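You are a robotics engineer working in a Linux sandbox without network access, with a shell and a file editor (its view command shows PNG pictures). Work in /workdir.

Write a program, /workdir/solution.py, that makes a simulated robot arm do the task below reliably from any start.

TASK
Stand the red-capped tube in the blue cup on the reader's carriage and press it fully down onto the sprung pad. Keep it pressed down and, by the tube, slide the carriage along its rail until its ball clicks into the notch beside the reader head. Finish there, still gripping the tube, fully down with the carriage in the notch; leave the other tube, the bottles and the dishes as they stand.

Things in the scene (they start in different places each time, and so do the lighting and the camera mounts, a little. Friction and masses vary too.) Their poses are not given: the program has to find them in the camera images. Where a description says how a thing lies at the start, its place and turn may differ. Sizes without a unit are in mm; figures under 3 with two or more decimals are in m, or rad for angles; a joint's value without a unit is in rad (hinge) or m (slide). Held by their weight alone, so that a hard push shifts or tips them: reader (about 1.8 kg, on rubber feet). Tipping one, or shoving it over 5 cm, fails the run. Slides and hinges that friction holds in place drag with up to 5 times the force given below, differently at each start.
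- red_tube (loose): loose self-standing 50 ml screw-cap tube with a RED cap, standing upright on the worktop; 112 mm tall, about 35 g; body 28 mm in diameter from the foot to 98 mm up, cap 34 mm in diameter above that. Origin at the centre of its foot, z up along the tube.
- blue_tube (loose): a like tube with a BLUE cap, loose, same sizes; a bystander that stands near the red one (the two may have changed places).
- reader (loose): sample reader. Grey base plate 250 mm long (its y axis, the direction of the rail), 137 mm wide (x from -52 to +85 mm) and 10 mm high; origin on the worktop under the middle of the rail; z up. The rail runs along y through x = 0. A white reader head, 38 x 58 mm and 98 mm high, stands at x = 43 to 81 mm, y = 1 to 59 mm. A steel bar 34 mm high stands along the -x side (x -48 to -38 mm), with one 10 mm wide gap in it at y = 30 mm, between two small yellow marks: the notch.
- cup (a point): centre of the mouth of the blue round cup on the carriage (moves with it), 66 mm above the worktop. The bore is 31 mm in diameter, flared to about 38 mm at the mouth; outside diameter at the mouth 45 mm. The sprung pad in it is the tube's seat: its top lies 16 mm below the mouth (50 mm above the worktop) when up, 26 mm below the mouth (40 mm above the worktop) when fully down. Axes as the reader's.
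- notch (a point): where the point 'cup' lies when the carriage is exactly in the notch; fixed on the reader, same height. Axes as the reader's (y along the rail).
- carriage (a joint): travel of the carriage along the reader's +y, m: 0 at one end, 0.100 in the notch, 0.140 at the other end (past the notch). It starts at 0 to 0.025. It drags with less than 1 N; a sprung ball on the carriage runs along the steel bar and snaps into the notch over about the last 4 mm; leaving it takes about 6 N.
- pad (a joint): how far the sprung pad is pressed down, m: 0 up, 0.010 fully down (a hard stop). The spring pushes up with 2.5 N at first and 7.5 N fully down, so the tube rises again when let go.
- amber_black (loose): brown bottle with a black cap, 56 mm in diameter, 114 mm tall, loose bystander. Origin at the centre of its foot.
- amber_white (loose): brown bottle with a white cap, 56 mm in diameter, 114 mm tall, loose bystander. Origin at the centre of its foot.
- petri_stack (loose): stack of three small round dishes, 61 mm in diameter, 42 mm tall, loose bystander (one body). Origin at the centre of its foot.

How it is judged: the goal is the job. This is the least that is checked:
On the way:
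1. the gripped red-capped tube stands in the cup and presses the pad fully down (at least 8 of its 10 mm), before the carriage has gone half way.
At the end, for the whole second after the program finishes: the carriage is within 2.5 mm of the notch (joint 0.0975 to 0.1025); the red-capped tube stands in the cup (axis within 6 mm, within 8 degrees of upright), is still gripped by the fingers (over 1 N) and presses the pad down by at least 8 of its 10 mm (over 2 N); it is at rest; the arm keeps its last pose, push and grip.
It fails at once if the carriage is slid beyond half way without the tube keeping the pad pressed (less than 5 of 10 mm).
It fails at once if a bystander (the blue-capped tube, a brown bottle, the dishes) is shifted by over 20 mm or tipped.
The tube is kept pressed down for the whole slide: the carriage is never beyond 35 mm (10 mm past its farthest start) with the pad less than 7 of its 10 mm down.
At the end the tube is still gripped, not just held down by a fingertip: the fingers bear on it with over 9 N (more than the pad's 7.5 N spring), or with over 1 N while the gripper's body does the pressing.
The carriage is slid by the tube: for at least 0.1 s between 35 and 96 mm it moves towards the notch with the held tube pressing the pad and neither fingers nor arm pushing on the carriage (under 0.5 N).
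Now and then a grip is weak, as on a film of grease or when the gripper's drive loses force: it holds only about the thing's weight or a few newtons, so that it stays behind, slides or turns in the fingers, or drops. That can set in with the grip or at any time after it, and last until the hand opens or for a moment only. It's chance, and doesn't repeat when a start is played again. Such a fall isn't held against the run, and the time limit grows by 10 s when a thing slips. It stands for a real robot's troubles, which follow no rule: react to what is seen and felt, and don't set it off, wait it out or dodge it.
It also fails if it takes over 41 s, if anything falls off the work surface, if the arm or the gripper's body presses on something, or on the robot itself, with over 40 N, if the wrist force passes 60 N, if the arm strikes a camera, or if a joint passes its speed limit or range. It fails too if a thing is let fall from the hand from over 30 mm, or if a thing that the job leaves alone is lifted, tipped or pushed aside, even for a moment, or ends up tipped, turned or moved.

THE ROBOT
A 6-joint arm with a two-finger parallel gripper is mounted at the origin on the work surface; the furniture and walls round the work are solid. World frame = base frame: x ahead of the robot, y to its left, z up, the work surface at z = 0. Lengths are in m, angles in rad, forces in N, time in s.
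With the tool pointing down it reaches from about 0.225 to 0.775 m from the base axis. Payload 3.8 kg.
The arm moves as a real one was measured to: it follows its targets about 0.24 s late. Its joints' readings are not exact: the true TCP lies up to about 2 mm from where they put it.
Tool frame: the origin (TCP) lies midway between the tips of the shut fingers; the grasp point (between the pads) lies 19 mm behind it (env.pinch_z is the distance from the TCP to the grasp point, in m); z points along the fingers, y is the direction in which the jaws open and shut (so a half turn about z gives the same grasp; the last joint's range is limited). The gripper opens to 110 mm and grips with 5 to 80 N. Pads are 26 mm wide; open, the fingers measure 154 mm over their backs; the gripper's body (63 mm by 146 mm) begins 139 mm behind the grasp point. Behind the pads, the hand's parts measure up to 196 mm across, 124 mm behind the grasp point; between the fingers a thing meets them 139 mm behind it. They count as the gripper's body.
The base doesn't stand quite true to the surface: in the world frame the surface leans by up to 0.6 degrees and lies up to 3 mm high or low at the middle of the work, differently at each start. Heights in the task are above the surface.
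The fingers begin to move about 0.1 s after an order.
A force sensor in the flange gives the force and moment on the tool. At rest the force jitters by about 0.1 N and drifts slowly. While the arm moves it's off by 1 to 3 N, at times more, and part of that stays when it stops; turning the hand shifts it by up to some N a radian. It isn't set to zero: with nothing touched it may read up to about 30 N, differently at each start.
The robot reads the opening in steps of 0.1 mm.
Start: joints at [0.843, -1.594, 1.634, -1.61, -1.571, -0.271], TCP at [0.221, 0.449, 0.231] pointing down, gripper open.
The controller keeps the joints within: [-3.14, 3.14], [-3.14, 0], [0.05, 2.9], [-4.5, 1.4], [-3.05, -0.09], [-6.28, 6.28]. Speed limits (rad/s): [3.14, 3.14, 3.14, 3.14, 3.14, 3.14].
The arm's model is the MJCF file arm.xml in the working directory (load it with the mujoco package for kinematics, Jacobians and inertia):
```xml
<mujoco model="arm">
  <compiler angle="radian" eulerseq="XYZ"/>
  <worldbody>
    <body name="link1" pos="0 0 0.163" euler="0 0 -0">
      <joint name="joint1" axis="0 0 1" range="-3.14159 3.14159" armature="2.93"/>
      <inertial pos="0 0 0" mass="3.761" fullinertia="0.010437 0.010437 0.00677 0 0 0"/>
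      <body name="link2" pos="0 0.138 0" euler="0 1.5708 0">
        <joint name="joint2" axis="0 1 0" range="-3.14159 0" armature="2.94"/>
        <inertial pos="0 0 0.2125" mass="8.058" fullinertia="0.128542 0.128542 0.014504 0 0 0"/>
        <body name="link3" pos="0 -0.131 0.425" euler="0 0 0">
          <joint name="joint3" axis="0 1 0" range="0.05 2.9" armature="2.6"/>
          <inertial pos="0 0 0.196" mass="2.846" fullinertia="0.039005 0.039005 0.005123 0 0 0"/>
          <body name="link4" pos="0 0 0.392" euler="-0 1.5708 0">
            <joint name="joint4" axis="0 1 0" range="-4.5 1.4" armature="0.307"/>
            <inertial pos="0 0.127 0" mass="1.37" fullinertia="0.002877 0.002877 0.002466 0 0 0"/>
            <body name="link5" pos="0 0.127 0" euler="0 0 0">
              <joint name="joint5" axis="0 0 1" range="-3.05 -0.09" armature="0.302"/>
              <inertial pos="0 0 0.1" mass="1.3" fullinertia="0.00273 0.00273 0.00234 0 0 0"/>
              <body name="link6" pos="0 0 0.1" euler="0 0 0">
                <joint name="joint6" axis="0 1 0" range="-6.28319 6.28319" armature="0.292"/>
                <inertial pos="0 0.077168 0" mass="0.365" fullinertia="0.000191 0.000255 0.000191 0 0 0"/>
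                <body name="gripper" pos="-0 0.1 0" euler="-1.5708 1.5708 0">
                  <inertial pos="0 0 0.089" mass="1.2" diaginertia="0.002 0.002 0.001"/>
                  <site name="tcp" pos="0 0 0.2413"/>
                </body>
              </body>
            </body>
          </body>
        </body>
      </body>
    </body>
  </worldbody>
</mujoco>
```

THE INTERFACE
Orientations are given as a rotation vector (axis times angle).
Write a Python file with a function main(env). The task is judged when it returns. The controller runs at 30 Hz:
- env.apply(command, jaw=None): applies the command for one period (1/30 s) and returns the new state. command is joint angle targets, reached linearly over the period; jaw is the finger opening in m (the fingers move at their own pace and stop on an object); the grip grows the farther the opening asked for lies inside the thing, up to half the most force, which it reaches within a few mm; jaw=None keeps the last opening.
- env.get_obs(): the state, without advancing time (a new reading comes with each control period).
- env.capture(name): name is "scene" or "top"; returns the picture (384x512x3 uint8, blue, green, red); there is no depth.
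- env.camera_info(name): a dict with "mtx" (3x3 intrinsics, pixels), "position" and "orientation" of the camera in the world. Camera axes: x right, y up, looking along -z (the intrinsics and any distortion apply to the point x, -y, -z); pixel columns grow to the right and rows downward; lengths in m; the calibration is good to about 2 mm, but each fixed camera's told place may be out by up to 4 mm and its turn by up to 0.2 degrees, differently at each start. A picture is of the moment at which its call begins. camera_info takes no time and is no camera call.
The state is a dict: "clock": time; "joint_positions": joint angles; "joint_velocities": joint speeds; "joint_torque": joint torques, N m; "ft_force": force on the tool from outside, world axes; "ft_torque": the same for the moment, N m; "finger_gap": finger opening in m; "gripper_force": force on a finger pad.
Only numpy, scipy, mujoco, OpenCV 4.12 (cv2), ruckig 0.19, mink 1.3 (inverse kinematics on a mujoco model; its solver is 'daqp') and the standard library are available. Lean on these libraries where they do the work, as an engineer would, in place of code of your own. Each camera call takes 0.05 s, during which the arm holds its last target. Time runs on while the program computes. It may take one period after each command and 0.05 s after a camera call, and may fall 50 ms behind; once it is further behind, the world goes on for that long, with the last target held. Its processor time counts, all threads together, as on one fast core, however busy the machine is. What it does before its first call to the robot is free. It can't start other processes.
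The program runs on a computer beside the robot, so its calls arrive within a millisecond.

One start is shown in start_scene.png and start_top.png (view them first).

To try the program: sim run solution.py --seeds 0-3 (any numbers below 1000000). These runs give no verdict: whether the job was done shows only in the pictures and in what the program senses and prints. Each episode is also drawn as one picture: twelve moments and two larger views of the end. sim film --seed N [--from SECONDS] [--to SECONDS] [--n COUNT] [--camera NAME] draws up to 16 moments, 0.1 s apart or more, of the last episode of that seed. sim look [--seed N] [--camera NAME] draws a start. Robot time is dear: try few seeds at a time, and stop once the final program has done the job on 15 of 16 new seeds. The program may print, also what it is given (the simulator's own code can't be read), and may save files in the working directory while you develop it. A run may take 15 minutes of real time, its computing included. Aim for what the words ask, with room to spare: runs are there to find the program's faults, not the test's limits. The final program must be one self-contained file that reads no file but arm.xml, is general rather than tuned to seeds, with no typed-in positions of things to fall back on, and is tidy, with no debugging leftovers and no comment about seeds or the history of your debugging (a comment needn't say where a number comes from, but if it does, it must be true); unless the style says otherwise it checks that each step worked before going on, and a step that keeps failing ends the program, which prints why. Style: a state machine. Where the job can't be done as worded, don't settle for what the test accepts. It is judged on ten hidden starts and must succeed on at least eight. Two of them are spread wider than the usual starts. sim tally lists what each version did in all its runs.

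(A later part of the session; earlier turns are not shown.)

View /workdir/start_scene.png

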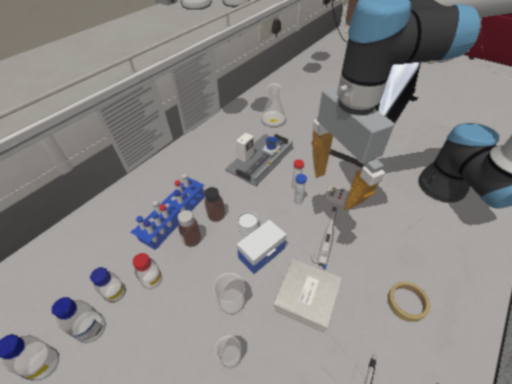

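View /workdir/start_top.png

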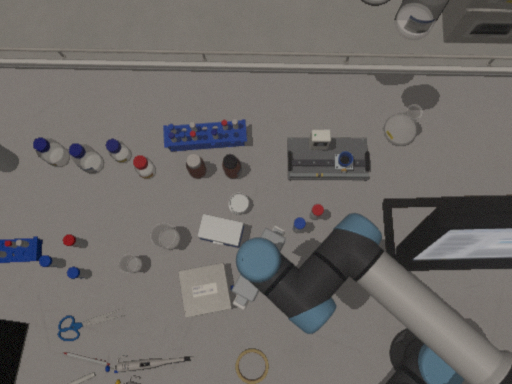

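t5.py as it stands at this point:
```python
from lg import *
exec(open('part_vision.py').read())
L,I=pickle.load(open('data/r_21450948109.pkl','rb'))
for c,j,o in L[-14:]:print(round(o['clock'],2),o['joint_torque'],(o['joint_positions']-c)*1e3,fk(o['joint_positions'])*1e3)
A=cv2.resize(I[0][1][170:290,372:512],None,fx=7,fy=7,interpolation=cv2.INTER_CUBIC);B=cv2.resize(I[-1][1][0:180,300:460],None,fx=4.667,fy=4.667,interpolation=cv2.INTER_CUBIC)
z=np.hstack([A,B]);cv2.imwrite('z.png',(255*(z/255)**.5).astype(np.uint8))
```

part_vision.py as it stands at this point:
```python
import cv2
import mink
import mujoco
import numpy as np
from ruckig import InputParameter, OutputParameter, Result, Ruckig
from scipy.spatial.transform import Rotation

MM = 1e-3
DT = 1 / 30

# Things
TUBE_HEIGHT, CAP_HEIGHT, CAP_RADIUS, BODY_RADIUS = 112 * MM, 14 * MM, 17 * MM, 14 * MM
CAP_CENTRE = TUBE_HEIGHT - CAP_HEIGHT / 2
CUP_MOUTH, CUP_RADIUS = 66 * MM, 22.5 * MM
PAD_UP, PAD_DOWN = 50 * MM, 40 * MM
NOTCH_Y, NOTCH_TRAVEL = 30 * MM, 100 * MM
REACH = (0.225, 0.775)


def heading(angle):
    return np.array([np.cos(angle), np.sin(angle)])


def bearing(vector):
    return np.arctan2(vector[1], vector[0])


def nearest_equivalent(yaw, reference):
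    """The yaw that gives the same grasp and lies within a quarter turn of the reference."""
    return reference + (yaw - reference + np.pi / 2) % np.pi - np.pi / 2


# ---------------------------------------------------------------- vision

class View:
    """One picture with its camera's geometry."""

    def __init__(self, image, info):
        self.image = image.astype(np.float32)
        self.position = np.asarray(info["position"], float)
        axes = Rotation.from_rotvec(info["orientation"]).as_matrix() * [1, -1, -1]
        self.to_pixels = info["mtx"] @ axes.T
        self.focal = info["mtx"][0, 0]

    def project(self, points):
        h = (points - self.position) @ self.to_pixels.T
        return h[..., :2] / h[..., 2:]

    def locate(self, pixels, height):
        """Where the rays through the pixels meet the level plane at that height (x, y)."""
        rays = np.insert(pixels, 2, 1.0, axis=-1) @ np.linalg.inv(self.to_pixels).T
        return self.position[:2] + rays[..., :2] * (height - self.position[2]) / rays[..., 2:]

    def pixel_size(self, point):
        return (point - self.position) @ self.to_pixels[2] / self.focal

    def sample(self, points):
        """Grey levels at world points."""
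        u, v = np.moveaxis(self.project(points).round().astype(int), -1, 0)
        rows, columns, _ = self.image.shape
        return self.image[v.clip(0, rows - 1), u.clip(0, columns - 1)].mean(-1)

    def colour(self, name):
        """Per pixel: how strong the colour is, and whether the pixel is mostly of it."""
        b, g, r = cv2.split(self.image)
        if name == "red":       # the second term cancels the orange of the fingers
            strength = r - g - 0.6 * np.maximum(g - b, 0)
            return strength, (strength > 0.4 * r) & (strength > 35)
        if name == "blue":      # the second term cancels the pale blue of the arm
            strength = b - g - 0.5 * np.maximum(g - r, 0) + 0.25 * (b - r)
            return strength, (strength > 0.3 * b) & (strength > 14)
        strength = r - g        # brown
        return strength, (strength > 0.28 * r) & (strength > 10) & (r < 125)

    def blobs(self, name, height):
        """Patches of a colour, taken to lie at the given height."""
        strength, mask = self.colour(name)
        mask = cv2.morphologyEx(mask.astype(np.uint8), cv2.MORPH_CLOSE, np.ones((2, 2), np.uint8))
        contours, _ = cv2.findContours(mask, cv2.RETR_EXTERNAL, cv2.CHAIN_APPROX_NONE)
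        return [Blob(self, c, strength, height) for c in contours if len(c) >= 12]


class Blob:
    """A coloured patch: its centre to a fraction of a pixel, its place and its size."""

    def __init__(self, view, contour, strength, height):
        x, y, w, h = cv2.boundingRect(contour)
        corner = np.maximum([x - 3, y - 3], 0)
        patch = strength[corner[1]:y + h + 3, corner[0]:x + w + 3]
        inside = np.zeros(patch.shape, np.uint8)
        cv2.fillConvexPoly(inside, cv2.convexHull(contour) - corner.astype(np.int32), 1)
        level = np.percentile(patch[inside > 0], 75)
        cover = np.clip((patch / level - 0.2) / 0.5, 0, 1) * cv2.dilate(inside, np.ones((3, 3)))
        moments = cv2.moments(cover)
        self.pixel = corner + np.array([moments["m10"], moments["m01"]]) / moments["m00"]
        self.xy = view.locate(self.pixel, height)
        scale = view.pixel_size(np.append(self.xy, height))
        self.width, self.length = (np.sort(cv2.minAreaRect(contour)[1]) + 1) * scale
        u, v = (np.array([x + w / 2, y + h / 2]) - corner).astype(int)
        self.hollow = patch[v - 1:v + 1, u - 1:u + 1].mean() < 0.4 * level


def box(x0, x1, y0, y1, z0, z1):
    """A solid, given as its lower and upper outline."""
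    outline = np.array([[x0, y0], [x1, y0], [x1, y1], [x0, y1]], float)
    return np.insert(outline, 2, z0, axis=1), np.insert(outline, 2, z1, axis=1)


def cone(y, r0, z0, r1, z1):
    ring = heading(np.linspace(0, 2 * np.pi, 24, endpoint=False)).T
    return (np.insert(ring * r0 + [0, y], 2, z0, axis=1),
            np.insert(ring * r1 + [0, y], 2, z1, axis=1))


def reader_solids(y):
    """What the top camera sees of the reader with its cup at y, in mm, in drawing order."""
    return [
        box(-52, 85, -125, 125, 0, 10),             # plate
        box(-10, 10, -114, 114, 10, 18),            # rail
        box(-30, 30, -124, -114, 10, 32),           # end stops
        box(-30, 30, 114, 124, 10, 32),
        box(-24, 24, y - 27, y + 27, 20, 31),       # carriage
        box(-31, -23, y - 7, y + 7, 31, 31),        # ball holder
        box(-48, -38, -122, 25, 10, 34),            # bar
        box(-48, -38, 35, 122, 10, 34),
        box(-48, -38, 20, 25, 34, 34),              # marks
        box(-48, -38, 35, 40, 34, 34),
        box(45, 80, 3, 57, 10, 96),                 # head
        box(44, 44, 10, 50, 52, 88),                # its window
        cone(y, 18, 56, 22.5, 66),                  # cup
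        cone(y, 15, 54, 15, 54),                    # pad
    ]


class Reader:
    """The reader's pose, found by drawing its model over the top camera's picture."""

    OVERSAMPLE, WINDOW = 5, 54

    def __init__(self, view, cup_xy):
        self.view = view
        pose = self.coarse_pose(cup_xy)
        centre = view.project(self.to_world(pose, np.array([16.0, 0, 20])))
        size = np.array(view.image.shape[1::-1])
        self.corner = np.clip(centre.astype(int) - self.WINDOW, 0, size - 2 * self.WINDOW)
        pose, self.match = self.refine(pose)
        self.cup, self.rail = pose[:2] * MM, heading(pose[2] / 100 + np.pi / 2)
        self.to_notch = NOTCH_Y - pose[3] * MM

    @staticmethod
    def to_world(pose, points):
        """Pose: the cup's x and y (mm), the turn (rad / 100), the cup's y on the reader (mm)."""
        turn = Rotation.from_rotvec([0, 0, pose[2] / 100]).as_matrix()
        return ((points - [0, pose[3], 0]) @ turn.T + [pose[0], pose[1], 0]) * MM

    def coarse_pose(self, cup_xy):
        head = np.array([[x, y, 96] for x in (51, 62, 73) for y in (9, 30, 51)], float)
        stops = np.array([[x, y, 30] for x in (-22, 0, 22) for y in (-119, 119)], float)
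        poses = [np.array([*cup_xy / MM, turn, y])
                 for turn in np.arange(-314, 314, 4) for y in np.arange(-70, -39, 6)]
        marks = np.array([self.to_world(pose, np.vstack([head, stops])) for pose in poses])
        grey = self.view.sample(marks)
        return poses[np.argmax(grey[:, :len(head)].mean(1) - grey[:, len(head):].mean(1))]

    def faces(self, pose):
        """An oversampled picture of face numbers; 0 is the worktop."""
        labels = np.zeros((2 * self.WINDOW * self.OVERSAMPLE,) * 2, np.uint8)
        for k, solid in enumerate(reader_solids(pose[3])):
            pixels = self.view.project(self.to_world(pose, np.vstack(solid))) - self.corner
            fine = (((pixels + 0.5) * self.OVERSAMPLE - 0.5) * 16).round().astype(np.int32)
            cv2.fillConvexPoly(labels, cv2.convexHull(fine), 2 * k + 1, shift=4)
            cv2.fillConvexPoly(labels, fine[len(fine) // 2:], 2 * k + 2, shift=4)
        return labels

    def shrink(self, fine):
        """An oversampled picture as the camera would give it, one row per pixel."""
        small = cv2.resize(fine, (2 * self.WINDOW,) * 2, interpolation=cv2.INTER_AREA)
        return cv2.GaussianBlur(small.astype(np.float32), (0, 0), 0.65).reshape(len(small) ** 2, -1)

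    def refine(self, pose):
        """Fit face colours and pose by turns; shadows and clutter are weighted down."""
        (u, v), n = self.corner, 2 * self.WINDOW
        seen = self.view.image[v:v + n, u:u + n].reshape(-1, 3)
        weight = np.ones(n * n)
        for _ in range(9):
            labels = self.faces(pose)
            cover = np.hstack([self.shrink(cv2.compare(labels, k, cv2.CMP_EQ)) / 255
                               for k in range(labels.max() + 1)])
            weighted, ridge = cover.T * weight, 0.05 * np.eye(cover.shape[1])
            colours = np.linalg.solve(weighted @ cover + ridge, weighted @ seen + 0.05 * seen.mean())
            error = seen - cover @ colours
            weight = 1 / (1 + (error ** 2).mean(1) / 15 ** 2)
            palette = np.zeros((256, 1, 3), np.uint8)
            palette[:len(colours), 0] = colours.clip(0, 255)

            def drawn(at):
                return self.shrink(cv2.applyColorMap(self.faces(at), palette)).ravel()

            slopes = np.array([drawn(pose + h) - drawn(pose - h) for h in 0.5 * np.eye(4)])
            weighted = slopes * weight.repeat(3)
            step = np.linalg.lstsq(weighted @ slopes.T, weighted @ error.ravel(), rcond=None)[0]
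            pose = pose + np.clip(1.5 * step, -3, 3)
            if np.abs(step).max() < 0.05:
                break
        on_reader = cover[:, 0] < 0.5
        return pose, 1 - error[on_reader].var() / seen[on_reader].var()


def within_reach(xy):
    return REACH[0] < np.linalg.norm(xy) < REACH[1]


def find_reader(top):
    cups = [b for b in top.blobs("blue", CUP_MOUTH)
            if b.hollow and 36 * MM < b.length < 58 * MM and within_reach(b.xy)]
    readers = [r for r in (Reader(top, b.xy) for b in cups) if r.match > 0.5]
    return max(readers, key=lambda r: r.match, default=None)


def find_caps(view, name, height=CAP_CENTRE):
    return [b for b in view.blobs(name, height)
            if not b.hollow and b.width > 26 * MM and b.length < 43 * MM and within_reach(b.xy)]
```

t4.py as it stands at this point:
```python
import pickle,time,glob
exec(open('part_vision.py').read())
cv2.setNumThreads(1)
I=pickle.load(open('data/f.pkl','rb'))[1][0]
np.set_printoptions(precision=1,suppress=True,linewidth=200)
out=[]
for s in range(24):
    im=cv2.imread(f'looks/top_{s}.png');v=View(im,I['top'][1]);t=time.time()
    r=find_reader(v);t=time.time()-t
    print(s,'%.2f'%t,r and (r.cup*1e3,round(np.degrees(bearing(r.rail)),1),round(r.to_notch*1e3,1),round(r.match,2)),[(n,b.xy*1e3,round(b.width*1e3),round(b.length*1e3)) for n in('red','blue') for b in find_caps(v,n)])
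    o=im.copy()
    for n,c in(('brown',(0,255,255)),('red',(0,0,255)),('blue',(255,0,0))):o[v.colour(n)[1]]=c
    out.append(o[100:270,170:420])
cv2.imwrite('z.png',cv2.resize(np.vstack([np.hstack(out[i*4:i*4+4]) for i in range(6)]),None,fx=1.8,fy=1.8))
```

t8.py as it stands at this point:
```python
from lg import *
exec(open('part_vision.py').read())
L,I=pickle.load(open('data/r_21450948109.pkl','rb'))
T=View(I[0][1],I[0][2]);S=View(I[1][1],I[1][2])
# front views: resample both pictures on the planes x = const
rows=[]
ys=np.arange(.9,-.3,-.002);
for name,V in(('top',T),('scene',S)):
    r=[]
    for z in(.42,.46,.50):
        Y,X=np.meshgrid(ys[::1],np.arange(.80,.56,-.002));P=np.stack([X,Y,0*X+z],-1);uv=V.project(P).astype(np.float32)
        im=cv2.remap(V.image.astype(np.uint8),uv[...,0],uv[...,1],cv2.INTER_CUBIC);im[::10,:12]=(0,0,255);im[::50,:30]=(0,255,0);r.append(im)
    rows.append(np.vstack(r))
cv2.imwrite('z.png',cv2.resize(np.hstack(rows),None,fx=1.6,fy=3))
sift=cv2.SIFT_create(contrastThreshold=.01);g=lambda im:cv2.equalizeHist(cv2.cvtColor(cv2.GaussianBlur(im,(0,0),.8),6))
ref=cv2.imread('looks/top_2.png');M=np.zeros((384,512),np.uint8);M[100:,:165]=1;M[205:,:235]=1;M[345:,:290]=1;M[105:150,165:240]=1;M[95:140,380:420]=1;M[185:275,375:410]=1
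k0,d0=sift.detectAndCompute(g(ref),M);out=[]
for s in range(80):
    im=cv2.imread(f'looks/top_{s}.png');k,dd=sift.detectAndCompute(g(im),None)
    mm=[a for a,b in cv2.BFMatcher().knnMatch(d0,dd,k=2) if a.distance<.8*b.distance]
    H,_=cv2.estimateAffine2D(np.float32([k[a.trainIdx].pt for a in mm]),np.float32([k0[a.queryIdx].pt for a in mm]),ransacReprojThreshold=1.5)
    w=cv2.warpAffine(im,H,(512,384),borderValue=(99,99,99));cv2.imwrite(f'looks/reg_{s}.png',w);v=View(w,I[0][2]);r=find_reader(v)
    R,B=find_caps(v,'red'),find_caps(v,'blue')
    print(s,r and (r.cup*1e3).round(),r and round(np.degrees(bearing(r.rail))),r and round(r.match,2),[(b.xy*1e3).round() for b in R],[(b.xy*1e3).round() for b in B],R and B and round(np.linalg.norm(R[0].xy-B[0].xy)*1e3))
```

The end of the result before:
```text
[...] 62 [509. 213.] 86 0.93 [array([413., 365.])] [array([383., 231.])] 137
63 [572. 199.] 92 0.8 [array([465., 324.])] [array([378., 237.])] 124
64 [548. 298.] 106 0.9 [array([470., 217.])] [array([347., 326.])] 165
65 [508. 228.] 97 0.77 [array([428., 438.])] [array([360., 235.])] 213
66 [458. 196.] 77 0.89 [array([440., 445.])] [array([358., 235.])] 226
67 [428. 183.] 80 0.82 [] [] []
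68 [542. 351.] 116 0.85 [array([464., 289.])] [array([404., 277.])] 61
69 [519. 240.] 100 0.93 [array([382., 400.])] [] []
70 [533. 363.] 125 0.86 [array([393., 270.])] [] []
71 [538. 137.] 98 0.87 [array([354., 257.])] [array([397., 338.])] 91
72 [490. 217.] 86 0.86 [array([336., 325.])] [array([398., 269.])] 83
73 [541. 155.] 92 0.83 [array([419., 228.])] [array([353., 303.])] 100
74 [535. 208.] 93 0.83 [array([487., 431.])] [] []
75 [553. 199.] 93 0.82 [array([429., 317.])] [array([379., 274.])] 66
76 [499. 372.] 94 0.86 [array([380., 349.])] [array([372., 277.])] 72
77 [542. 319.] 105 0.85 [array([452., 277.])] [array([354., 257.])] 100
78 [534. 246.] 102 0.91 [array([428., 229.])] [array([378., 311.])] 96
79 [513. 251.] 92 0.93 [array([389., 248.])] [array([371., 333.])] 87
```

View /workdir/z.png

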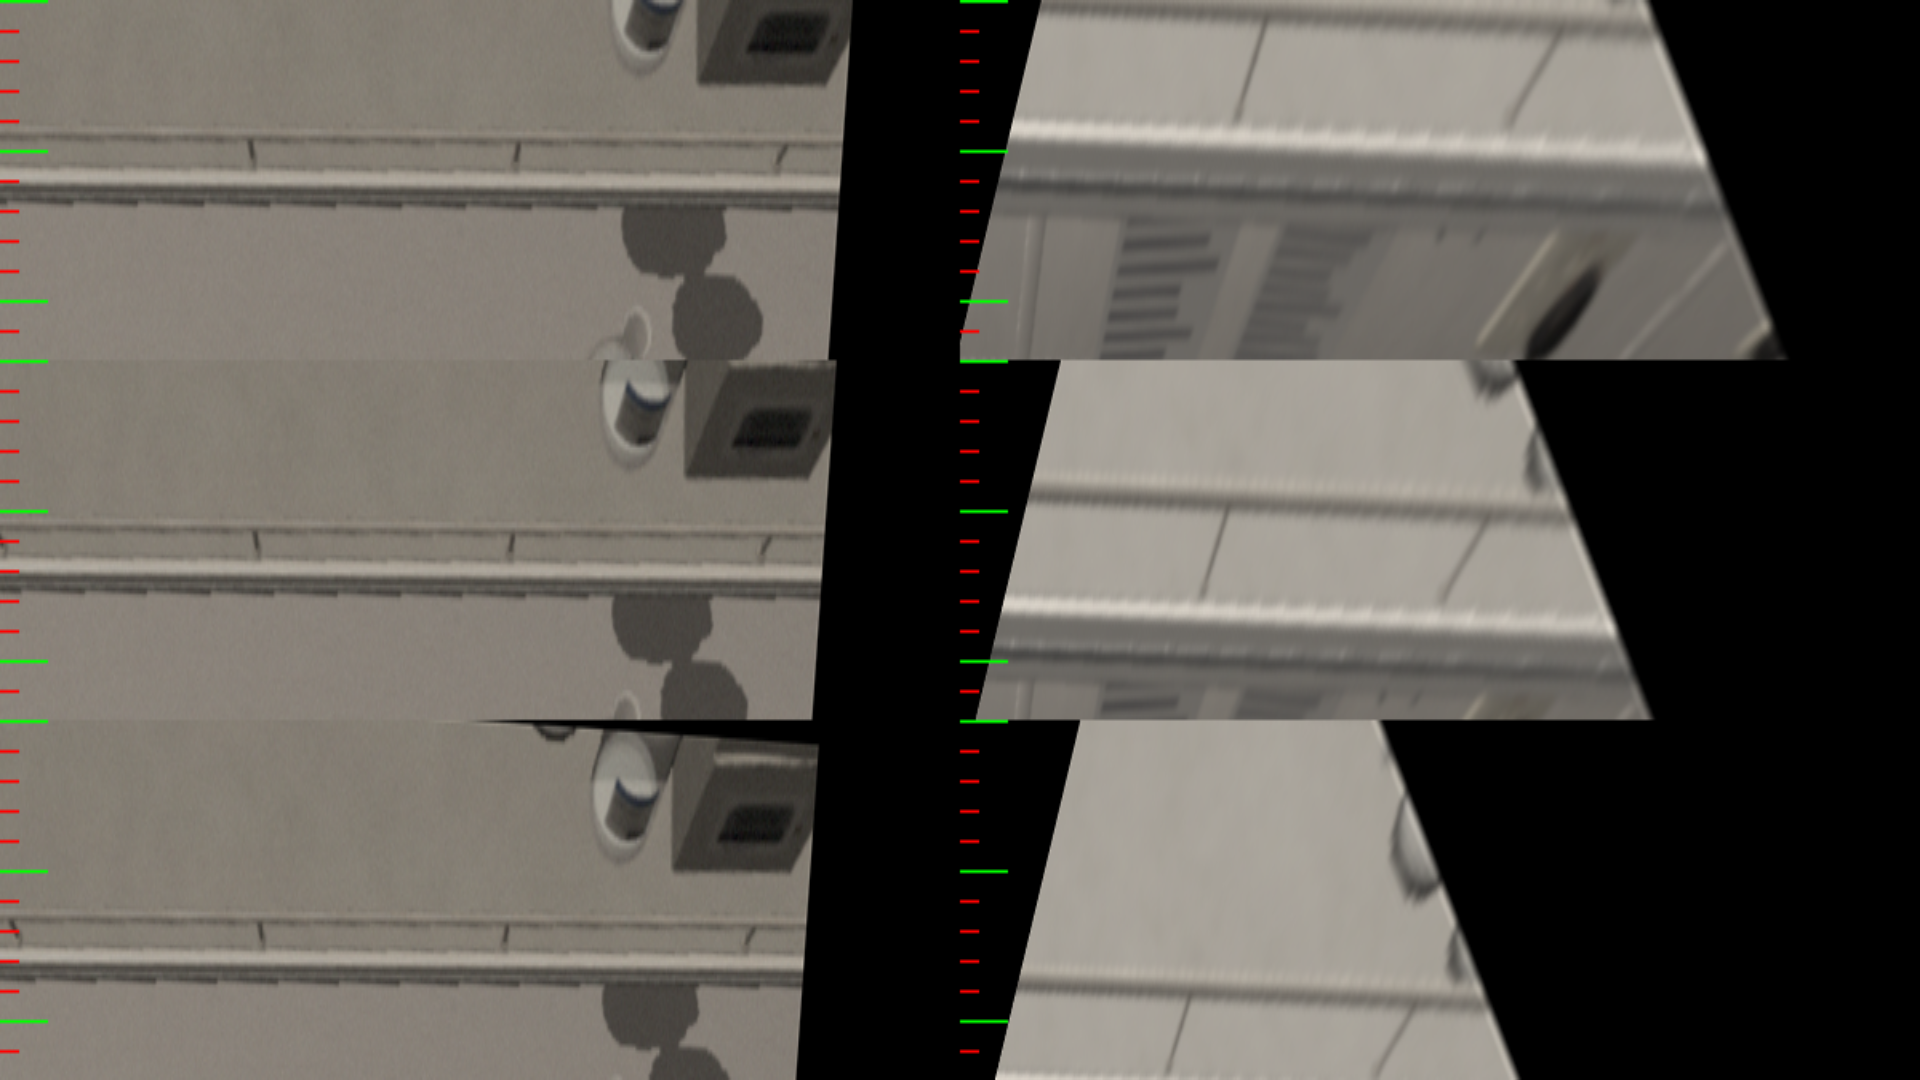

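```bash
cd /workdir; python - <<'E'
s=open('part_vision.py').read()
s=s.replace('''        self.image = image.astype(np.float32)
''','''        worktop = np.median(image[::4, ::4], axis=(0, 1))
        self.image = (image * (WORKTOP_GREY / worktop)).astype(np.float32)
''').replace('''"""One picture with its camera's geometry."""''','''"""One picture, balanced so that the worktop is a fixed grey, with its camera's geometry."""''')
s=s.replace('''REACH = (0.225, 0.775)
''','''REACH = (0.225, 0.775)
WORKTOP_GREY = 128
''')
s=s.replace('''        strength = r - g        # brown
        return strength, (strength > 0.28 * r) & (strength > 10) & (r < 125)
''','''        b, g, r = cv2.split(cv2.blur(self.image, (3, 3)))
        if name == "brown":
            strength = r - g
            return strength, (strength > np.maximum(0.09 * r, 6)) & (r < 0.85 * WORKTOP_GREY)
        strength = (b + g + r) / 3 - WORKTOP_GREY       # white
        return strength, strength > 0.14 * WORKTOP_GREY
''')
s=s.replace('''        self.width, self.length = (np.sort(cv2.minAreaRect(contour)[1]) + 1) * scale
''','''        middle, sides, _ = cv2.minAreaRect(contour)
        self.middle = view.locate(np.array(middle), height)
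        self.width, self.length = (np.sort(sides) + 1) * scale
''')
s+='''

def find_bystanders(top, tube_xy):
    """The loose things to keep clear of, as upright cylinders (xy, radius, height)."""
    things = [(b.xy, CAP_RADIUS, TUBE_HEIGHT) for b in find_caps(top, "blue")]
    things += [(b.middle, 30 * MM, 114 * MM) for b in top.blobs("brown", 40 * MM)
               if b.width > 18 * MM and 42 * MM < b.length < 90 * MM]
    things += [(b.middle, 31 * MM, 42 * MM) for b in top.blobs("white", 42 * MM)
               if b.width > 48 * MM and b.length < 80 * MM]
    return [t for t in things if within_reach(t[0]) and np.linalg.norm(t[0] - tube_xy) > t[1]]
'''
open('part_vision.py','w').write(s)
E
cat > t9.py <<'E'
import pickle
exec(open('part_vision.py').read())
info=pickle.load(open('data/f.pkl','rb'))[1][0]['top'][1]
out=[]
for s in range(48):
    im=cv2.imread(f'looks/reg_{s}.png');v=View(im,info);R=find_caps(v,'red');o=v.image.clip(0,255).astype(np.uint8);o=cv2.resize(o,None,fx=2,fy=2,interpolation=cv2.INTER_CUBIC)
    for xy,r,h in find_bystanders(v,R[0].xy if R else np.zeros(2)):
        p=v.project(np.array([*xy,h]))*2+.5;cv2.circle(o,p.round().astype(int),int(r/v.pixel_size(np.array([*xy,h]))*2),(0,255,0))
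    out.append(o[260:500,360:700])
cv2.imwrite('z.png',np.vstack([np.hstack(out[i*6:i*6+6]) for i in range(8)]))
E
python t9.py; python -c "import mujoco;print(mujoco.__version__)"
```

View /workdir/z.png

```text
3.10.0
```

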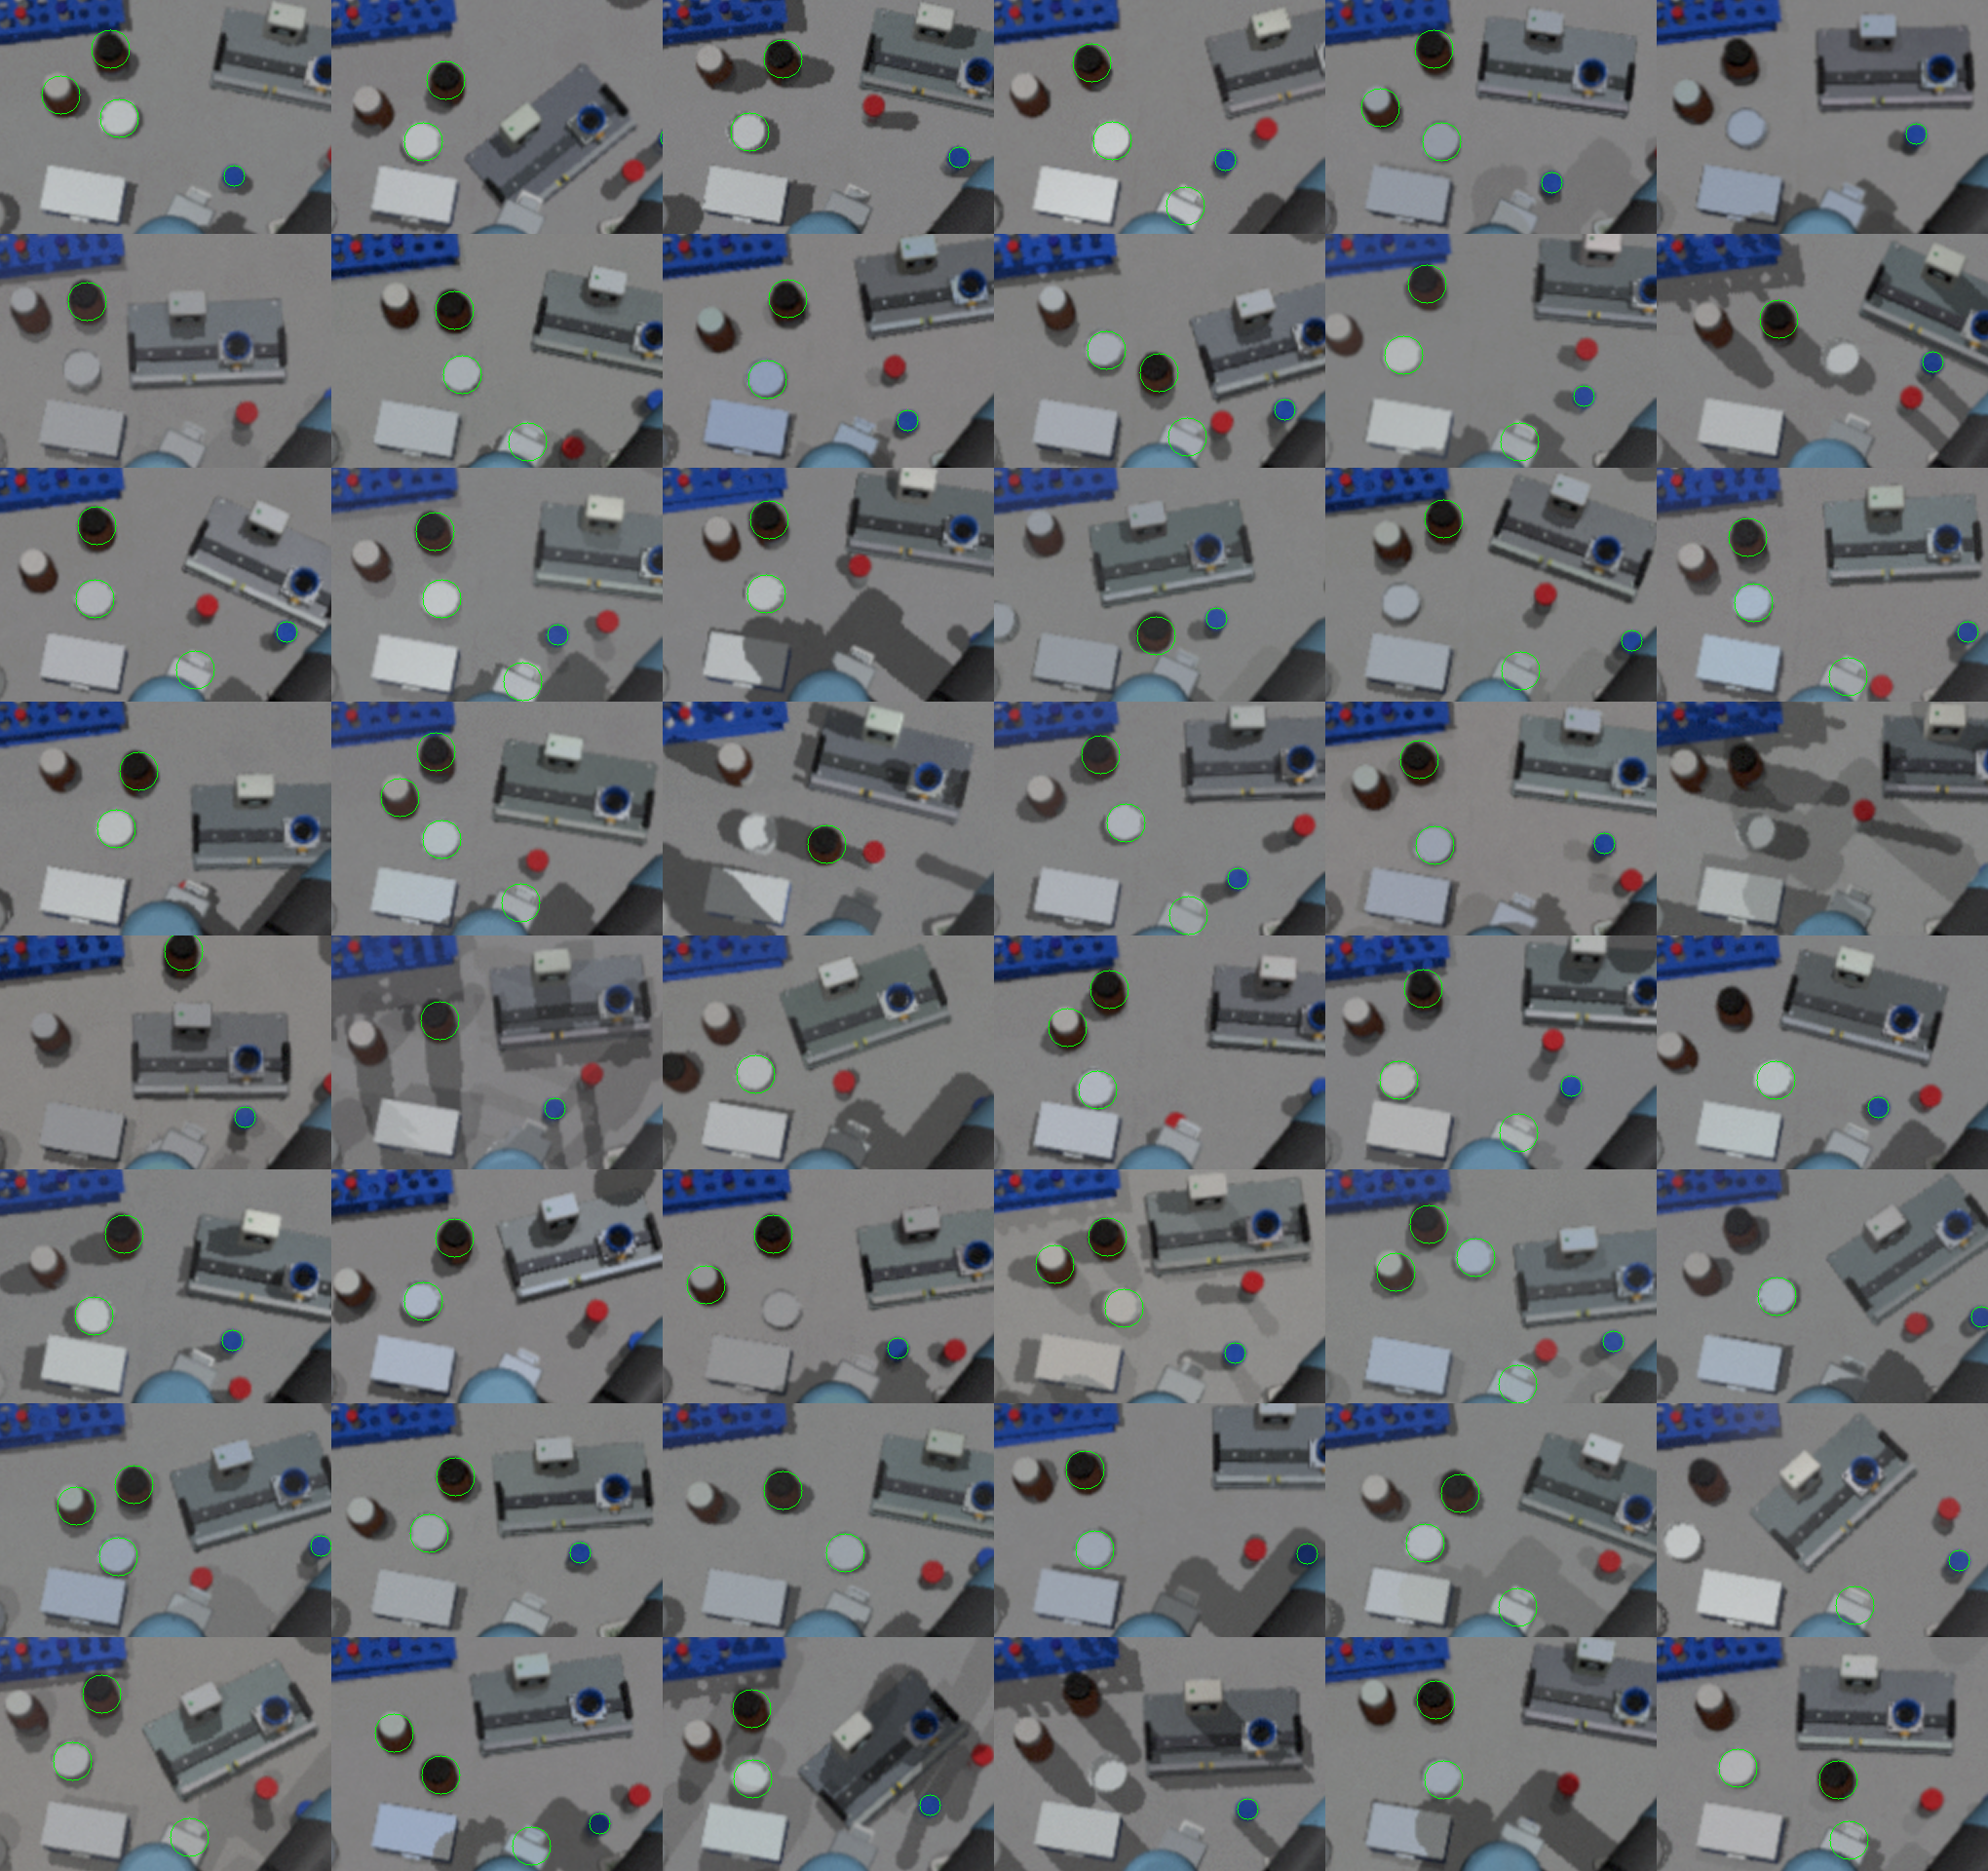

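```bash
cd /workdir; python - <<'E'
s=open('part_vision.py').read()
s=s.replace("return [t for t in things if within_reach(t[0]) and np.linalg.norm(t[0] - tube_xy) > t[1]]","return [t for t in things if t[1] < np.linalg.norm(t[0] - tube_xy) < 0.5]")
s=s.replace("strength > 0.14 * WORKTOP_GREY","strength > 0.1 * WORKTOP_GREY").replace("if b.width > 48 * MM and b.length < 80 * MM","if b.width > 42 * MM and b.length < 80 * MM")
open('part_vision.py','w').write(s)
E
cat > part_plan.py <<'E'


# ---------------------------------------------------------------- kinematics and planning
# A pose is (x, y, z, bearing, tilt): the point between the pads that the tube's axis passes
# through, the direction in which the hand leans, and how far it leans. The jaws stay level.

TILT = np.radians(45)
BITE = 17 * MM                  # from the fingertips back to the pose's point
BODY_GRIP = 57 * MM             # heights on the tube: under the cap, and on the cap
CAP_GRIP = CAP_CENTRE
CARRY_HEIGHT = 125 * MM         # of the tube's foot, above every loose thing
OPEN = 56 * MM

# The cell's fixed furniture near the work, as lower and upper corners.
FURNITURE = [
    ((0.24, -0.5, 0), (0.355, 0.075, 0.443)),       # monitor
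    ((0.21, -0.5, 0), (0.46, 0.08, 0.2)),           # its stand
    ((0.655, -0.5, 0.41), (1.0, 1.2, 0.485)),       # shelf
]
# Capsules round the links: body, from, to, radius.
LINKS = [
    ("link2", (0, 0, 0), (0, 0, 0.425), 0.055),
    ("link3", (0, 0.13, 0), (0, 0.02, 0), 0.058),
    ("link3", (0, 0, 0), (0, 0, 0.392), 0.042),
    ("link4", (0, -0.02, 0), (0, 0.127, 0), 0.045),
    ("link5", (0, 0, -0.015), (0, 0, 0.1), 0.045),
    ("link6", (0, -0.02, 0), (0, 0.1, 0), 0.045),
]


def make_pose(xy, z, lean, tilt=TILT):
    return np.array([*xy, z, lean, tilt])


def raised(pose, height):
    return pose + [0, 0, height, 0, 0]


class Kinematics:
    """Joint angles for poses, each solution starting from the last."""

    def __init__(self, model, joints):
        self.state = mink.Configuration(model, np.array(joints))
        self.task = mink.FrameTask("tcp", "site", position_cost=1.0, orientation_cost=1.0)
        self.limits = [mink.ConfigurationLimit(model)]

    def solve(self, pose):
        """The joint angles, or None if the pose is out of reach."""
        turn = mink.SO3.from_rpy_radians(np.pi, pose[4], pose[3]) @ mink.SO3.from_z_radians(np.pi)
        tcp = pose[:3] + turn.apply(np.array([0, 0, BITE]))
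        self.task.set_target(mink.SE3.from_rotation_and_translation(turn, tcp))
        for _ in range(25):
            change = mink.solve_ik(self.state, [self.task], 1.0, "daqp", 1e-8, limits=self.limits)
            largest = np.abs(change).max()
            self.state.integrate_inplace(change, 0.4 / max(largest, 0.4))
            if largest < 2e-3:
                break
        return self.state.q if np.abs(self.task.compute_error(self.state)).max() < 1e-4 else None


class Workcell:
    """Clearances and lines of sight for the arm among the furniture and the things found."""

    AMPLE = 20 * MM

    def __init__(self, joints, reader, bystanders):
        spec, shape = mujoco.MjSpec.from_file("arm.xml"), mujoco.mjtGeom
        world, hand = spec.worldbody, spec.body("gripper")

        def add_block(low, high, place=np.zeros(3), turn=Rotation.identity()):
            low, high = np.array(low), np.array(high)
            world.add_geom(type=shape.mjGEOM_BOX, size=(high - low) / 2,
                           pos=place + turn.apply((low + high) / 2),
                           quat=turn.as_quat(scalar_first=True))

        for corners in FURNITURE:
            add_block(*corners)
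        on_reader = (np.append(reader.notch - NOTCH_Y * reader.rail, 0),
                     Rotation.from_rotvec([0, 0, bearing(reader.rail) - np.pi / 2]))
        add_block((0.043, 0.001, 0), (0.081, 0.059, 0.098), *on_reader)         # head
        add_block((-0.048, -0.125, 0), (0.03, 0.125, 0.032), *on_reader)        # bar and rail
        for xy, radius, height in bystanders:
            world.add_geom(type=shape.mjGEOM_CYLINDER, pos=[*xy, height / 2],
                           size=[radius, height / 2, 0])
        for body, start, end, radius in LINKS:
            spec.body(body).add_geom(type=shape.mjGEOM_CAPSULE, fromto=[*start, *end],
                                     size=[radius, 0, 0])
        hand.add_geom(type=shape.mjGEOM_BOX, pos=[0, 0, 0.045], size=[0.0315, 0.073, 0.039])
        for side in (1, -1):
            outline = [(0, 0), (12, 0), (22, 38), (45, 110), (45, 150), (0, 150)]
            wedge = [[x * MM, side * y * MM, -z * MM] for x in (-13, 13) for y, z in outline]
            spec.add_mesh(name=f"finger{side}", uservert=np.ravel(wedge))
            hand.add_geom(type=shape.mjGEOM_MESH, meshname=f"finger{side}", pos=[0, 0, 0.2413])
        self.model = spec.compile()
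        self.kinematics = Kinematics(self.model, joints)
        self.data, self.home = self.kinematics.state.data, np.array(joints)
        self.shut = self.model.geom_pos[-2:].copy()
        first = len(world.geoms)
        arm = range(first, self.model.ngeom)
        self.pairs = np.array([(a, b) for a in arm for b in range(first)]
                              + [(a, b) for a in arm[-3:] for b in arm[:3]])

    def place(self, pose, opening):
        self.model.geom_pos[-2:] = self.shut + np.outer([1, -1], [0, opening / 2, 0])
        if self.kinematics.solve(pose) is not None:
            return True
        self.kinematics.state.update(self.home)
        return False

    def clearance(self, poses, opening=2 * BODY_RADIUS):
        """The arm's least distance from anything over the poses, up to AMPLE."""
        least = self.AMPLE
        for pose in poses:
            if not self.place(pose, opening):
                return -1.0
            centres, radii = self.data.geom_xpos[self.pairs], self.model.geom_rbound[self.pairs]
            near = np.linalg.norm(centres[:, 0] - centres[:, 1], axis=1) < radii.sum(1) + least
            for a, b in self.pairs[near]:
                least = min(least, mujoco.mj_geomDistance(self.model, self.data, a, b, least, None))
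            if least < 0:
                break
        return least

    def in_sight(self, pose, cap, camera):
        """Whether the camera has a free view of a cap while the hand is at the pose."""
        if not self.place(pose, 2 * BODY_RADIUS):
            return False
        across = Rotation.align_vectors(camera - cap, [0, 0, 1])[0].as_matrix()[:, :2]
        starts = cap + 22 * MM * heading(np.arange(8) * np.pi / 4).T @ across.T
        return all(mujoco.mj_ray(self.model, self.data, start, camera - start, None, True, -1,
                                 np.zeros(1, np.int32)) < 0 for start in starts)
E
python - <<'E'
s=open('/workdir/part_vision.py').read()
s=s.replace("        self.to_notch = NOTCH_Y - pose[3] * MM\n","        self.to_notch = NOTCH_Y - pose[3] * MM\n        self.notch = self.cup + self.to_notch * self.rail\n")
open('/workdir/part_vision.py','w').write(s)
E
cat > t10.py <<'E'
import pickle,time
exec(open('part_vision.py').read()+open('part_plan.py').read())
I=pickle.load(open('data/f.pkl','rb'))[1][0];info=I['top'][1]
import os
if not os.path.exists('data/scenes.pkl'):
    SC={}
    for s in range(80):
        v=View(cv2.imread(f'looks/reg_{s}.png'),info);R=find_caps(v,'red')
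        if R:
            r=find_reader(v);del r.view;SC[s]=(r,R[0].xy,[t for t in find_bystanders(v,R[0].xy) if not(t[2]<.05 and t[0][0]<.37)])
    pickle.dump(SC,open('data/scenes.pkl','wb'))
SC=pickle.load(open('data/scenes.pkl','rb'))
q0=np.array([0.843, -1.594, 1.634, -1.61, -1.571, -0.271])
ch=lambda c:'#' if c<0 else ('.' if c>=.0199 else '0123456789'[int(c*500)])
print('seed  place: rail-30..+30 (5deg)   pick body -30..210 (10deg)   pick cap    sight top / scene at pick, 0..180')
t=time.time()
for s,(r,xy,by) in SC.items():
    W=Workcell(q0,r,by);rb=bearing(r.rail)
    pl=''.join(ch(W.clearance([make_pose(p,z+BODY_GRIP,rb+np.radians(b)) for p,z in((r.cup,CARRY_HEIGHT),(r.cup,PAD_DOWN),(r.notch-.03*r.rail,PAD_DOWN),(r.notch,PAD_DOWN))])) for b in range(-30,31,5))
    pk=[]
    for g in(BODY_GRIP,CAP_GRIP):
        W.kinematics.state.update(q0)
        pk.append(''.join(ch(W.clearance([make_pose(xy,g+z,np.radians(b)) for z in(0,CARRY_HEIGHT)],OPEN)) for b in range(-30,211,10)))
    W.kinematics.state.update(q0)
    si=[''.join('v' if W.in_sight(make_pose(xy,BODY_GRIP+CARRY_HEIGHT,np.radians(b)),np.array([*xy,CAP_CENTRE+CARRY_HEIGHT]),I[c][1]['position']) else '-' for b in range(0,181,10)) for c in('top','scene')]
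    print('%2d'%s,(r.cup*1e3).round(),'%3d'%np.degrees(rb),pl,(xy*1e3).round(),*pk,*si)
print((time.time()-t)/len(SC))
E
OMP_NUM_THREADS=1 python t10.py
```

```text
seed  place: rail-30..+30 (5deg)   pick body -30..210 (10deg)   pick cap    sight top / scene at pick, 0..180
 0 [531. 187.]  76 ######3455554 [390. 185.] #######29........8916.1## ######18.........899..0## vvvvvvv-----vvvvvvv v-vvvvv----------vv
 1 [455. 296.] 127 0111223455504 [366. 241.] ######024556998888898655# #####02455569.....9.86555 vvvvvvv------vvvvvv vv-vvvv----------vv
 2 [528. 205.]  75 ######3455554 [469. 372.] #########1556689..8....3# #########2........8....5# vvvvvvv-------vvvvv vvvvvvvv----------v
 3 [561. 157.] 102 ##112234052## [430. 282.] ########0######13######## ########311479...99742#35 vvvvvvv------vvvvvv vvvvvvv----------vv
 4 [529. 281.]  80 ######3455554 [392. 181.] #######18........8806.### ######07.........889..0## vvvvvvv-----vvvvvvv v-vvvvv----------vv
 5 [534. 254.]  89 ###1223405554 [482. 132.] ##########4664210######## #########39..8310######## vvvvvv------vvvvvvv -vvvvvv-----------v
 6 [468. 330.]  90 0111223455554 [356. 323.] ####7.............99..95. ###57.............99..... vvvvvvv-------vvvvv vvvvvvv----------vv
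 7 [480. 195.]  76 ####223455504 [305. 334.] ###3...............8..... ###9...............8..... vvvvvvvv------vvvvv vvvvvvv----------vv
 8 [565. 213.]  96 ###1223455550 [426. 342.] ########9....740######5## ########9....974347....## vvvvvvv-------vvvvv vvvvvvv-----------v
 9 [484. 199.] 103 0001023455554 [343. 352.] ######14742###06...8...73 ##3................8....8 vvvvvvv-------vvvvv vvvvvvv----------vv
10 [553. 184.]  82 #####13455054 [451. 297.] ########15430#######31### ########154430#0368..6### vvvvvvv------vvvvvv vvvvvvv-----------v
11 [495. 188.]  63 ########55554 [379. 310.] #############258..8.8610# #############258..8.8630# vvvvvvv------vvvvvv vvvvvvv----------vv
12 [460. 226.]  62 #######055500 [420. 379.] ########9999......8...82# ########9.........8.....# vvvvvvv-------vvvvv vvvvvvvv----------v
13 [494. 184.]  80 ###1223455554 [392. 278.] #############31######0#57 ######21247.....974113577 vvvvvvv------vvvvvv vvvvvvv----------vv
14 [545. 226.]  79 ######3450550 [481. 392.] ##########3334068.8....9# ###########.......8.....# vv------------vvvvv vv-----v----------v
15 [519. 363.]  98 ##11023055504 [466. 135.] #########15775442######## #########6...8542######## vvvvvv------vvvvvvv v-vvvvv----------vv
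16 [511. 259.]  67 ########45554 [437. 359.] ########390.......8....## ########3.........8....## vvvvvvv-------vvvvv vvvvvvvv----------v
17 [530. 244.]  91 ###1223405554 [298. 358.] ##09...............8..... ##6................8..... vvvvvvvv------vvvvv vvvvvvv----------vv
19 [486. 256.]  78 ####223455554 [388. 382.] ######5...........99....# ######5...........99....1 vvvvvvv-------vvvvv vvvvvvvv----------v
20 [525. 281.]  73 #######055550 [400. 374.] ######################### ########1358531########## vvvvvvv-------vvvvv vvvvvvvv----------v
21 [551. 217.]  89 ####223455554 [437. 225.] ########8.9448...8.6###5# ########8........8.7#1..# vvvvvvv------vvvvvv vv-vvvv----------vv
22 [531. 218.]  80 #####03455554 [354. 236.] ######22########022258..# #####4..8641###0122258..4 vvvvvvv------vvvvvv vv-vvvv----------vv
23 [546. 165.]  86 ####223455554 [464. 378.] #########39.......8....6# ##########........8....8# vvvvvvv-------vvvvv vvvvvvvv----------v
24 [448. 314.]  88 0111203055554 [399. 190.] #######39.9......89#283## ######09.........896..6## vvvvvvv-----vvvvvvv v-vvvvv----------vv
25 [541. 249.]  93 ##01220455554 [416. 300.] #######32#######4######## #######3521258....8963014 vvvvvvv------vvvvvv vvvvvvv----------vv
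26 [547. 327.] 107 0111223055504 [408. 418.] #######0...998889.99....9 #########.........99..... vvvvvvv-------vvvvv vvvvvvvv----------v
28 [554. 194.]  84 #####23405504 [470. 347.] #########0666530######0## #########377765300368..## vvvvvvv------vvvvvv vvvvvvvv----------v
29 [512. 312.]  73 #######055554 [382. 282.] #############4#######1178 ######21369.....963125788 vvvvvvv------vvvvvv vvvvvvv----------vv
30 [471. 226.]  77 ###1223455554 [297. 336.] ###13########2344698..... ##0...8630##23344698..... vvvvvvvv------vvvvv vvvvvvv----------vv
31 [534. 249.] 102 0111223455554 [412. 293.] #######5..........8..4### #######5..........8..927. vvvvvvv------vvvvvv vvvvvvv----------vv
32 [506. 207.]  96 0111223455554 [351. 256.] ###########14######159..# ####04459.......74468.... vvvvvvv------vvvvvv vvvvvvv----------vv
33 [558. 271.]  94 ###1020450554 [456. 301.] #########076650#146.86### #########........99..8### vvvvvvv------vvvvvv vvvvvvv-----------v
34 [470. 215.]  94 0111223455554 [354. 362.] ###67.....088889...8...6# ##567..............8..... vvvvvvv-------vvvvv vvvvvvv----------vv
35 [555. 227.] 123 0111223405503 [392. 303.] ######3....80543345689##1 ######3...........8...8.8 vvvvvvv------vvvvvv vvvvvvv----------vv
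36 [516. 240.] 104 0100000405554 [364. 390.] ##2128.............8....# #22128.............8....9 vvvvvvv-------vvvvv vvvvvvvv---------vv
37 [508. 256.]  93 #111223455554 [418. 146.] #########59.....8###0#### ########5.......8##61#### vvvvvv------vvvvvvv v-vvvvv----------vv
38 [494. 196.]  76 ####203455554 [370. 288.] ####05............8..94.. ####05............8...... vvvvvvv------vvvvvv vvvvvvv----------vv
39 [570. 170.]  88 #####23455554 [404. 299.] #######9........877641### #######9........877664202 vvvvvvv------vvvvvv vvvvvvv----------vv
40 [473. 213.]  67 #####00455554 [385. 266.] ######78760778....8..14.9 ######7...........8...... vvvvvvv------vvvvvv vvvvvvv----------vv
41 [540. 374.] 131 0111223455504 [465. 250.] #########999751########## #########9998752247.1###1 vvvvvvv------vvvvvv vvvvvvv-----------v
42 [526. 268.] 115 0111223455504 [397. 292.] ######1......0999.8..5##5 ######1...........8...7.. vvvvvvv------vvvvvv vvvvvvv----------vv
43 [541. 294.]  96 ##10223450554 [384. 231.] ######41#######31######## ######541#1479...98630022 vvvvvvv------vvvvvv vv-vvvv----------vv
44 [505. 290.] 129 0111223455504 [444. 209.] ########4.5##145555####0# ########4........8.##2.2# vvvvvvv-----vvvvvvv v-vvvvv-----------v
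45 [491. 282.]  91 #111223455054 [450. 155.] ########06......84###0### ########1.......84##30### vvvvvv------vvvvvvv v-vvvvv----------vv
46 [540. 213.]  77 ######3455550 [404. 326.] #######9..........8...1## #######9..........8...814 vvvvvvv------vvvvvv vvvvvvv-----------v
47 [524. 307.]  85 ####023455554 [379. 280.] #####0337....8425.8..429. #####09...........8...... vvvvvvv------vvvvvv vvvvvvv----------vv
48 [564. 175.]  89 ####123455554 [446. 280.] ########31#######13###### ########331##25798..8#### vvvvvvv------vvvvvv vvvvvvv-----------v
49 [524. 271.]  91 ##11223455554 [430. 236.] #############03########4# ########2479.....8520067# vvvvvvv------vvvvvv vvvvvvv----------vv
50 [564. 251.]  90 ####103455554 [434. 251.] ########9963221#########3 ########99632221###03#3.5 vvvvvvv------vvvvvv vvvvvvv----------vv
51 [498. 344.]  94 #111223400554 [378. 287.] ##########13#######36618. #####147......8521367888. vvvvvvv------vvvvvv vvvvvvv----------vv
52 [517. 193.]  74 ######3455554 [424. 245.] ##########1469752##30##35 ########.........8..319.5 vvvvvvv------vvvvvv vvvvvvv----------vv
53 [526. 314.] 114 0111223450554 [402. 305.] #######641#######5####### #######76410258...8.85211 vvvvvvv------vvvvvv vvvvvvv----------vv
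54 [491. 287.]  78 #####23055554 [420. 194.] #######19......9865##30## #######1.........8805.8## vvvvvvv-----vvvvvvv v-vvvvv----------vv
55 [556. 277.]  93 ###1223455554 [452. 256.] ########0.99889..8..4#### ########0........8..4##16 vvvvvvv------vvvvvv vvvvvvv-----------v
56 [504. 211.] 103 0110220455050 [345. 325.] ###08.............99...8. ###6..............99..... vvvvvvv-------vvvvv vvvvvvv----------vv
57 [567. 156.]  98 ###122345541# [372. 245.] #####07..........99.86..6 #####4...........99.....9 vvvvvvv------vvvvvv vvvvvvv----------vv
58 [438. 325.]  74 ###1223450504 [478. 150.] #########38..97651####### #########5....8651####### vvvvvv------vvvvvvv v-vvvvv-----------v
59 [456. 341.]  90 0111220055554 [498. 209.] ##########......8.8###### ##########......8.8###### vvvvvv------vvvvvvv v-vvvvv-----------v
61 [549. 272.] 109 0111223005554 [402. 268.] #######..........99..##5. #######..........99..7... vvvvvvv------vvvvvv vvvvvvv----------vv
62 [510. 213.]  85 ###1223455504 [413. 365.] #######3..0999....8....0# #######3..........8....4# vvvvvvv-------vvvvv vvvvvvvv----------v
63 [572. 199.]  91 ####023455504 [465. 325.] #########7877778999.51### #########7.......99...0## vvvvvvv------vvvvvv vvvvvvvv----------v
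64 [548. 297.] 105 0111223455554 [470. 217.] #########98005550703##### #########9......99.3###5# vvvvvvv-----vvvvvvv v-vvvvv-----------v
65 [508. 228.]  96 0011223455554 [428. 438.] #########325.9..965434234 ###########.......99..... vvv---v-------vvvvv vvv---vv----------v
66 [458. 196.]  77 ##11203455554 [440. 445.] ###########0########35778 ############.974100356778 vv------------vvvvv vv----------------v
68 [543. 350.] 115 0111023450504 [464. 289.] #########1############### #########1########1351### vvvvvvv------vvvvvv vvvvvvvv----------v
69 [519. 240.]  99 0110223455554 [382. 400.] ######6.....99.....8....0 ######6............8....6 vvvvvvv-------vvvvv vvvvvvvv----------v
70 [533. 363.] 125 0111223455054 [393. 270.] ######3...........9..#08. ######3...........9...... vvvvvvv------vvvvvv vvvvvvv----------vv
71 [537. 139.]  97 #0112234030## [354. 257.] ########052#####168...... ####19........767.8...... vvvvvvv------vvvvvv vvvvvvv----------vv
72 [490. 217.]  85 ##11023455554 [336. 325.] ######0479........99..... ###643479.........99..... vvvvvvv-------vvvvv vvvvvvv----------vv
73 [541. 155.]  92 ###1223055542 [419. 228.] #######2.61###03841####5# #######2..99.....8..179.# vvvvvvv------vvvvvv vv-vvvv----------vv
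74 [535. 208.]  93 ##11220405554 [487. 431.] ##################1322230 ############.9632257999.8 v-------------vvvvv v-------v----------
75 [553. 199.]  93 ###0220455554 [429. 317.] ########..963111######### ########..9631110####20## vvvvvvv------vvvvvv vvvvvvv-----------v
76 [498. 372.]  93 ####223455554 [380. 349.] #####057........755430### #####057........7554420#0 vvvvvvv-------vvvvv vvvvvvv-----------v
77 [541. 320.] 104 #111223405554 [452. 277.] ########007655451###0#### ########0.......98...#### vvvvvvv------vvvvvv vvvvvvv-----------v
78 [534. 246.] 101 #110223455504 [428. 229.] ########40####2730#####7# ########.88......8.9#39.# vvvvvvv------vvvvvv vv-vvvv----------vv
79 [513. 251.]  91 ##00223455554 [389. 248.] ######1######51######18.8 ######5457.......96458... vvvvvvv------vvvvvv vvvvvvv----------vv
0.07246943524009303
```

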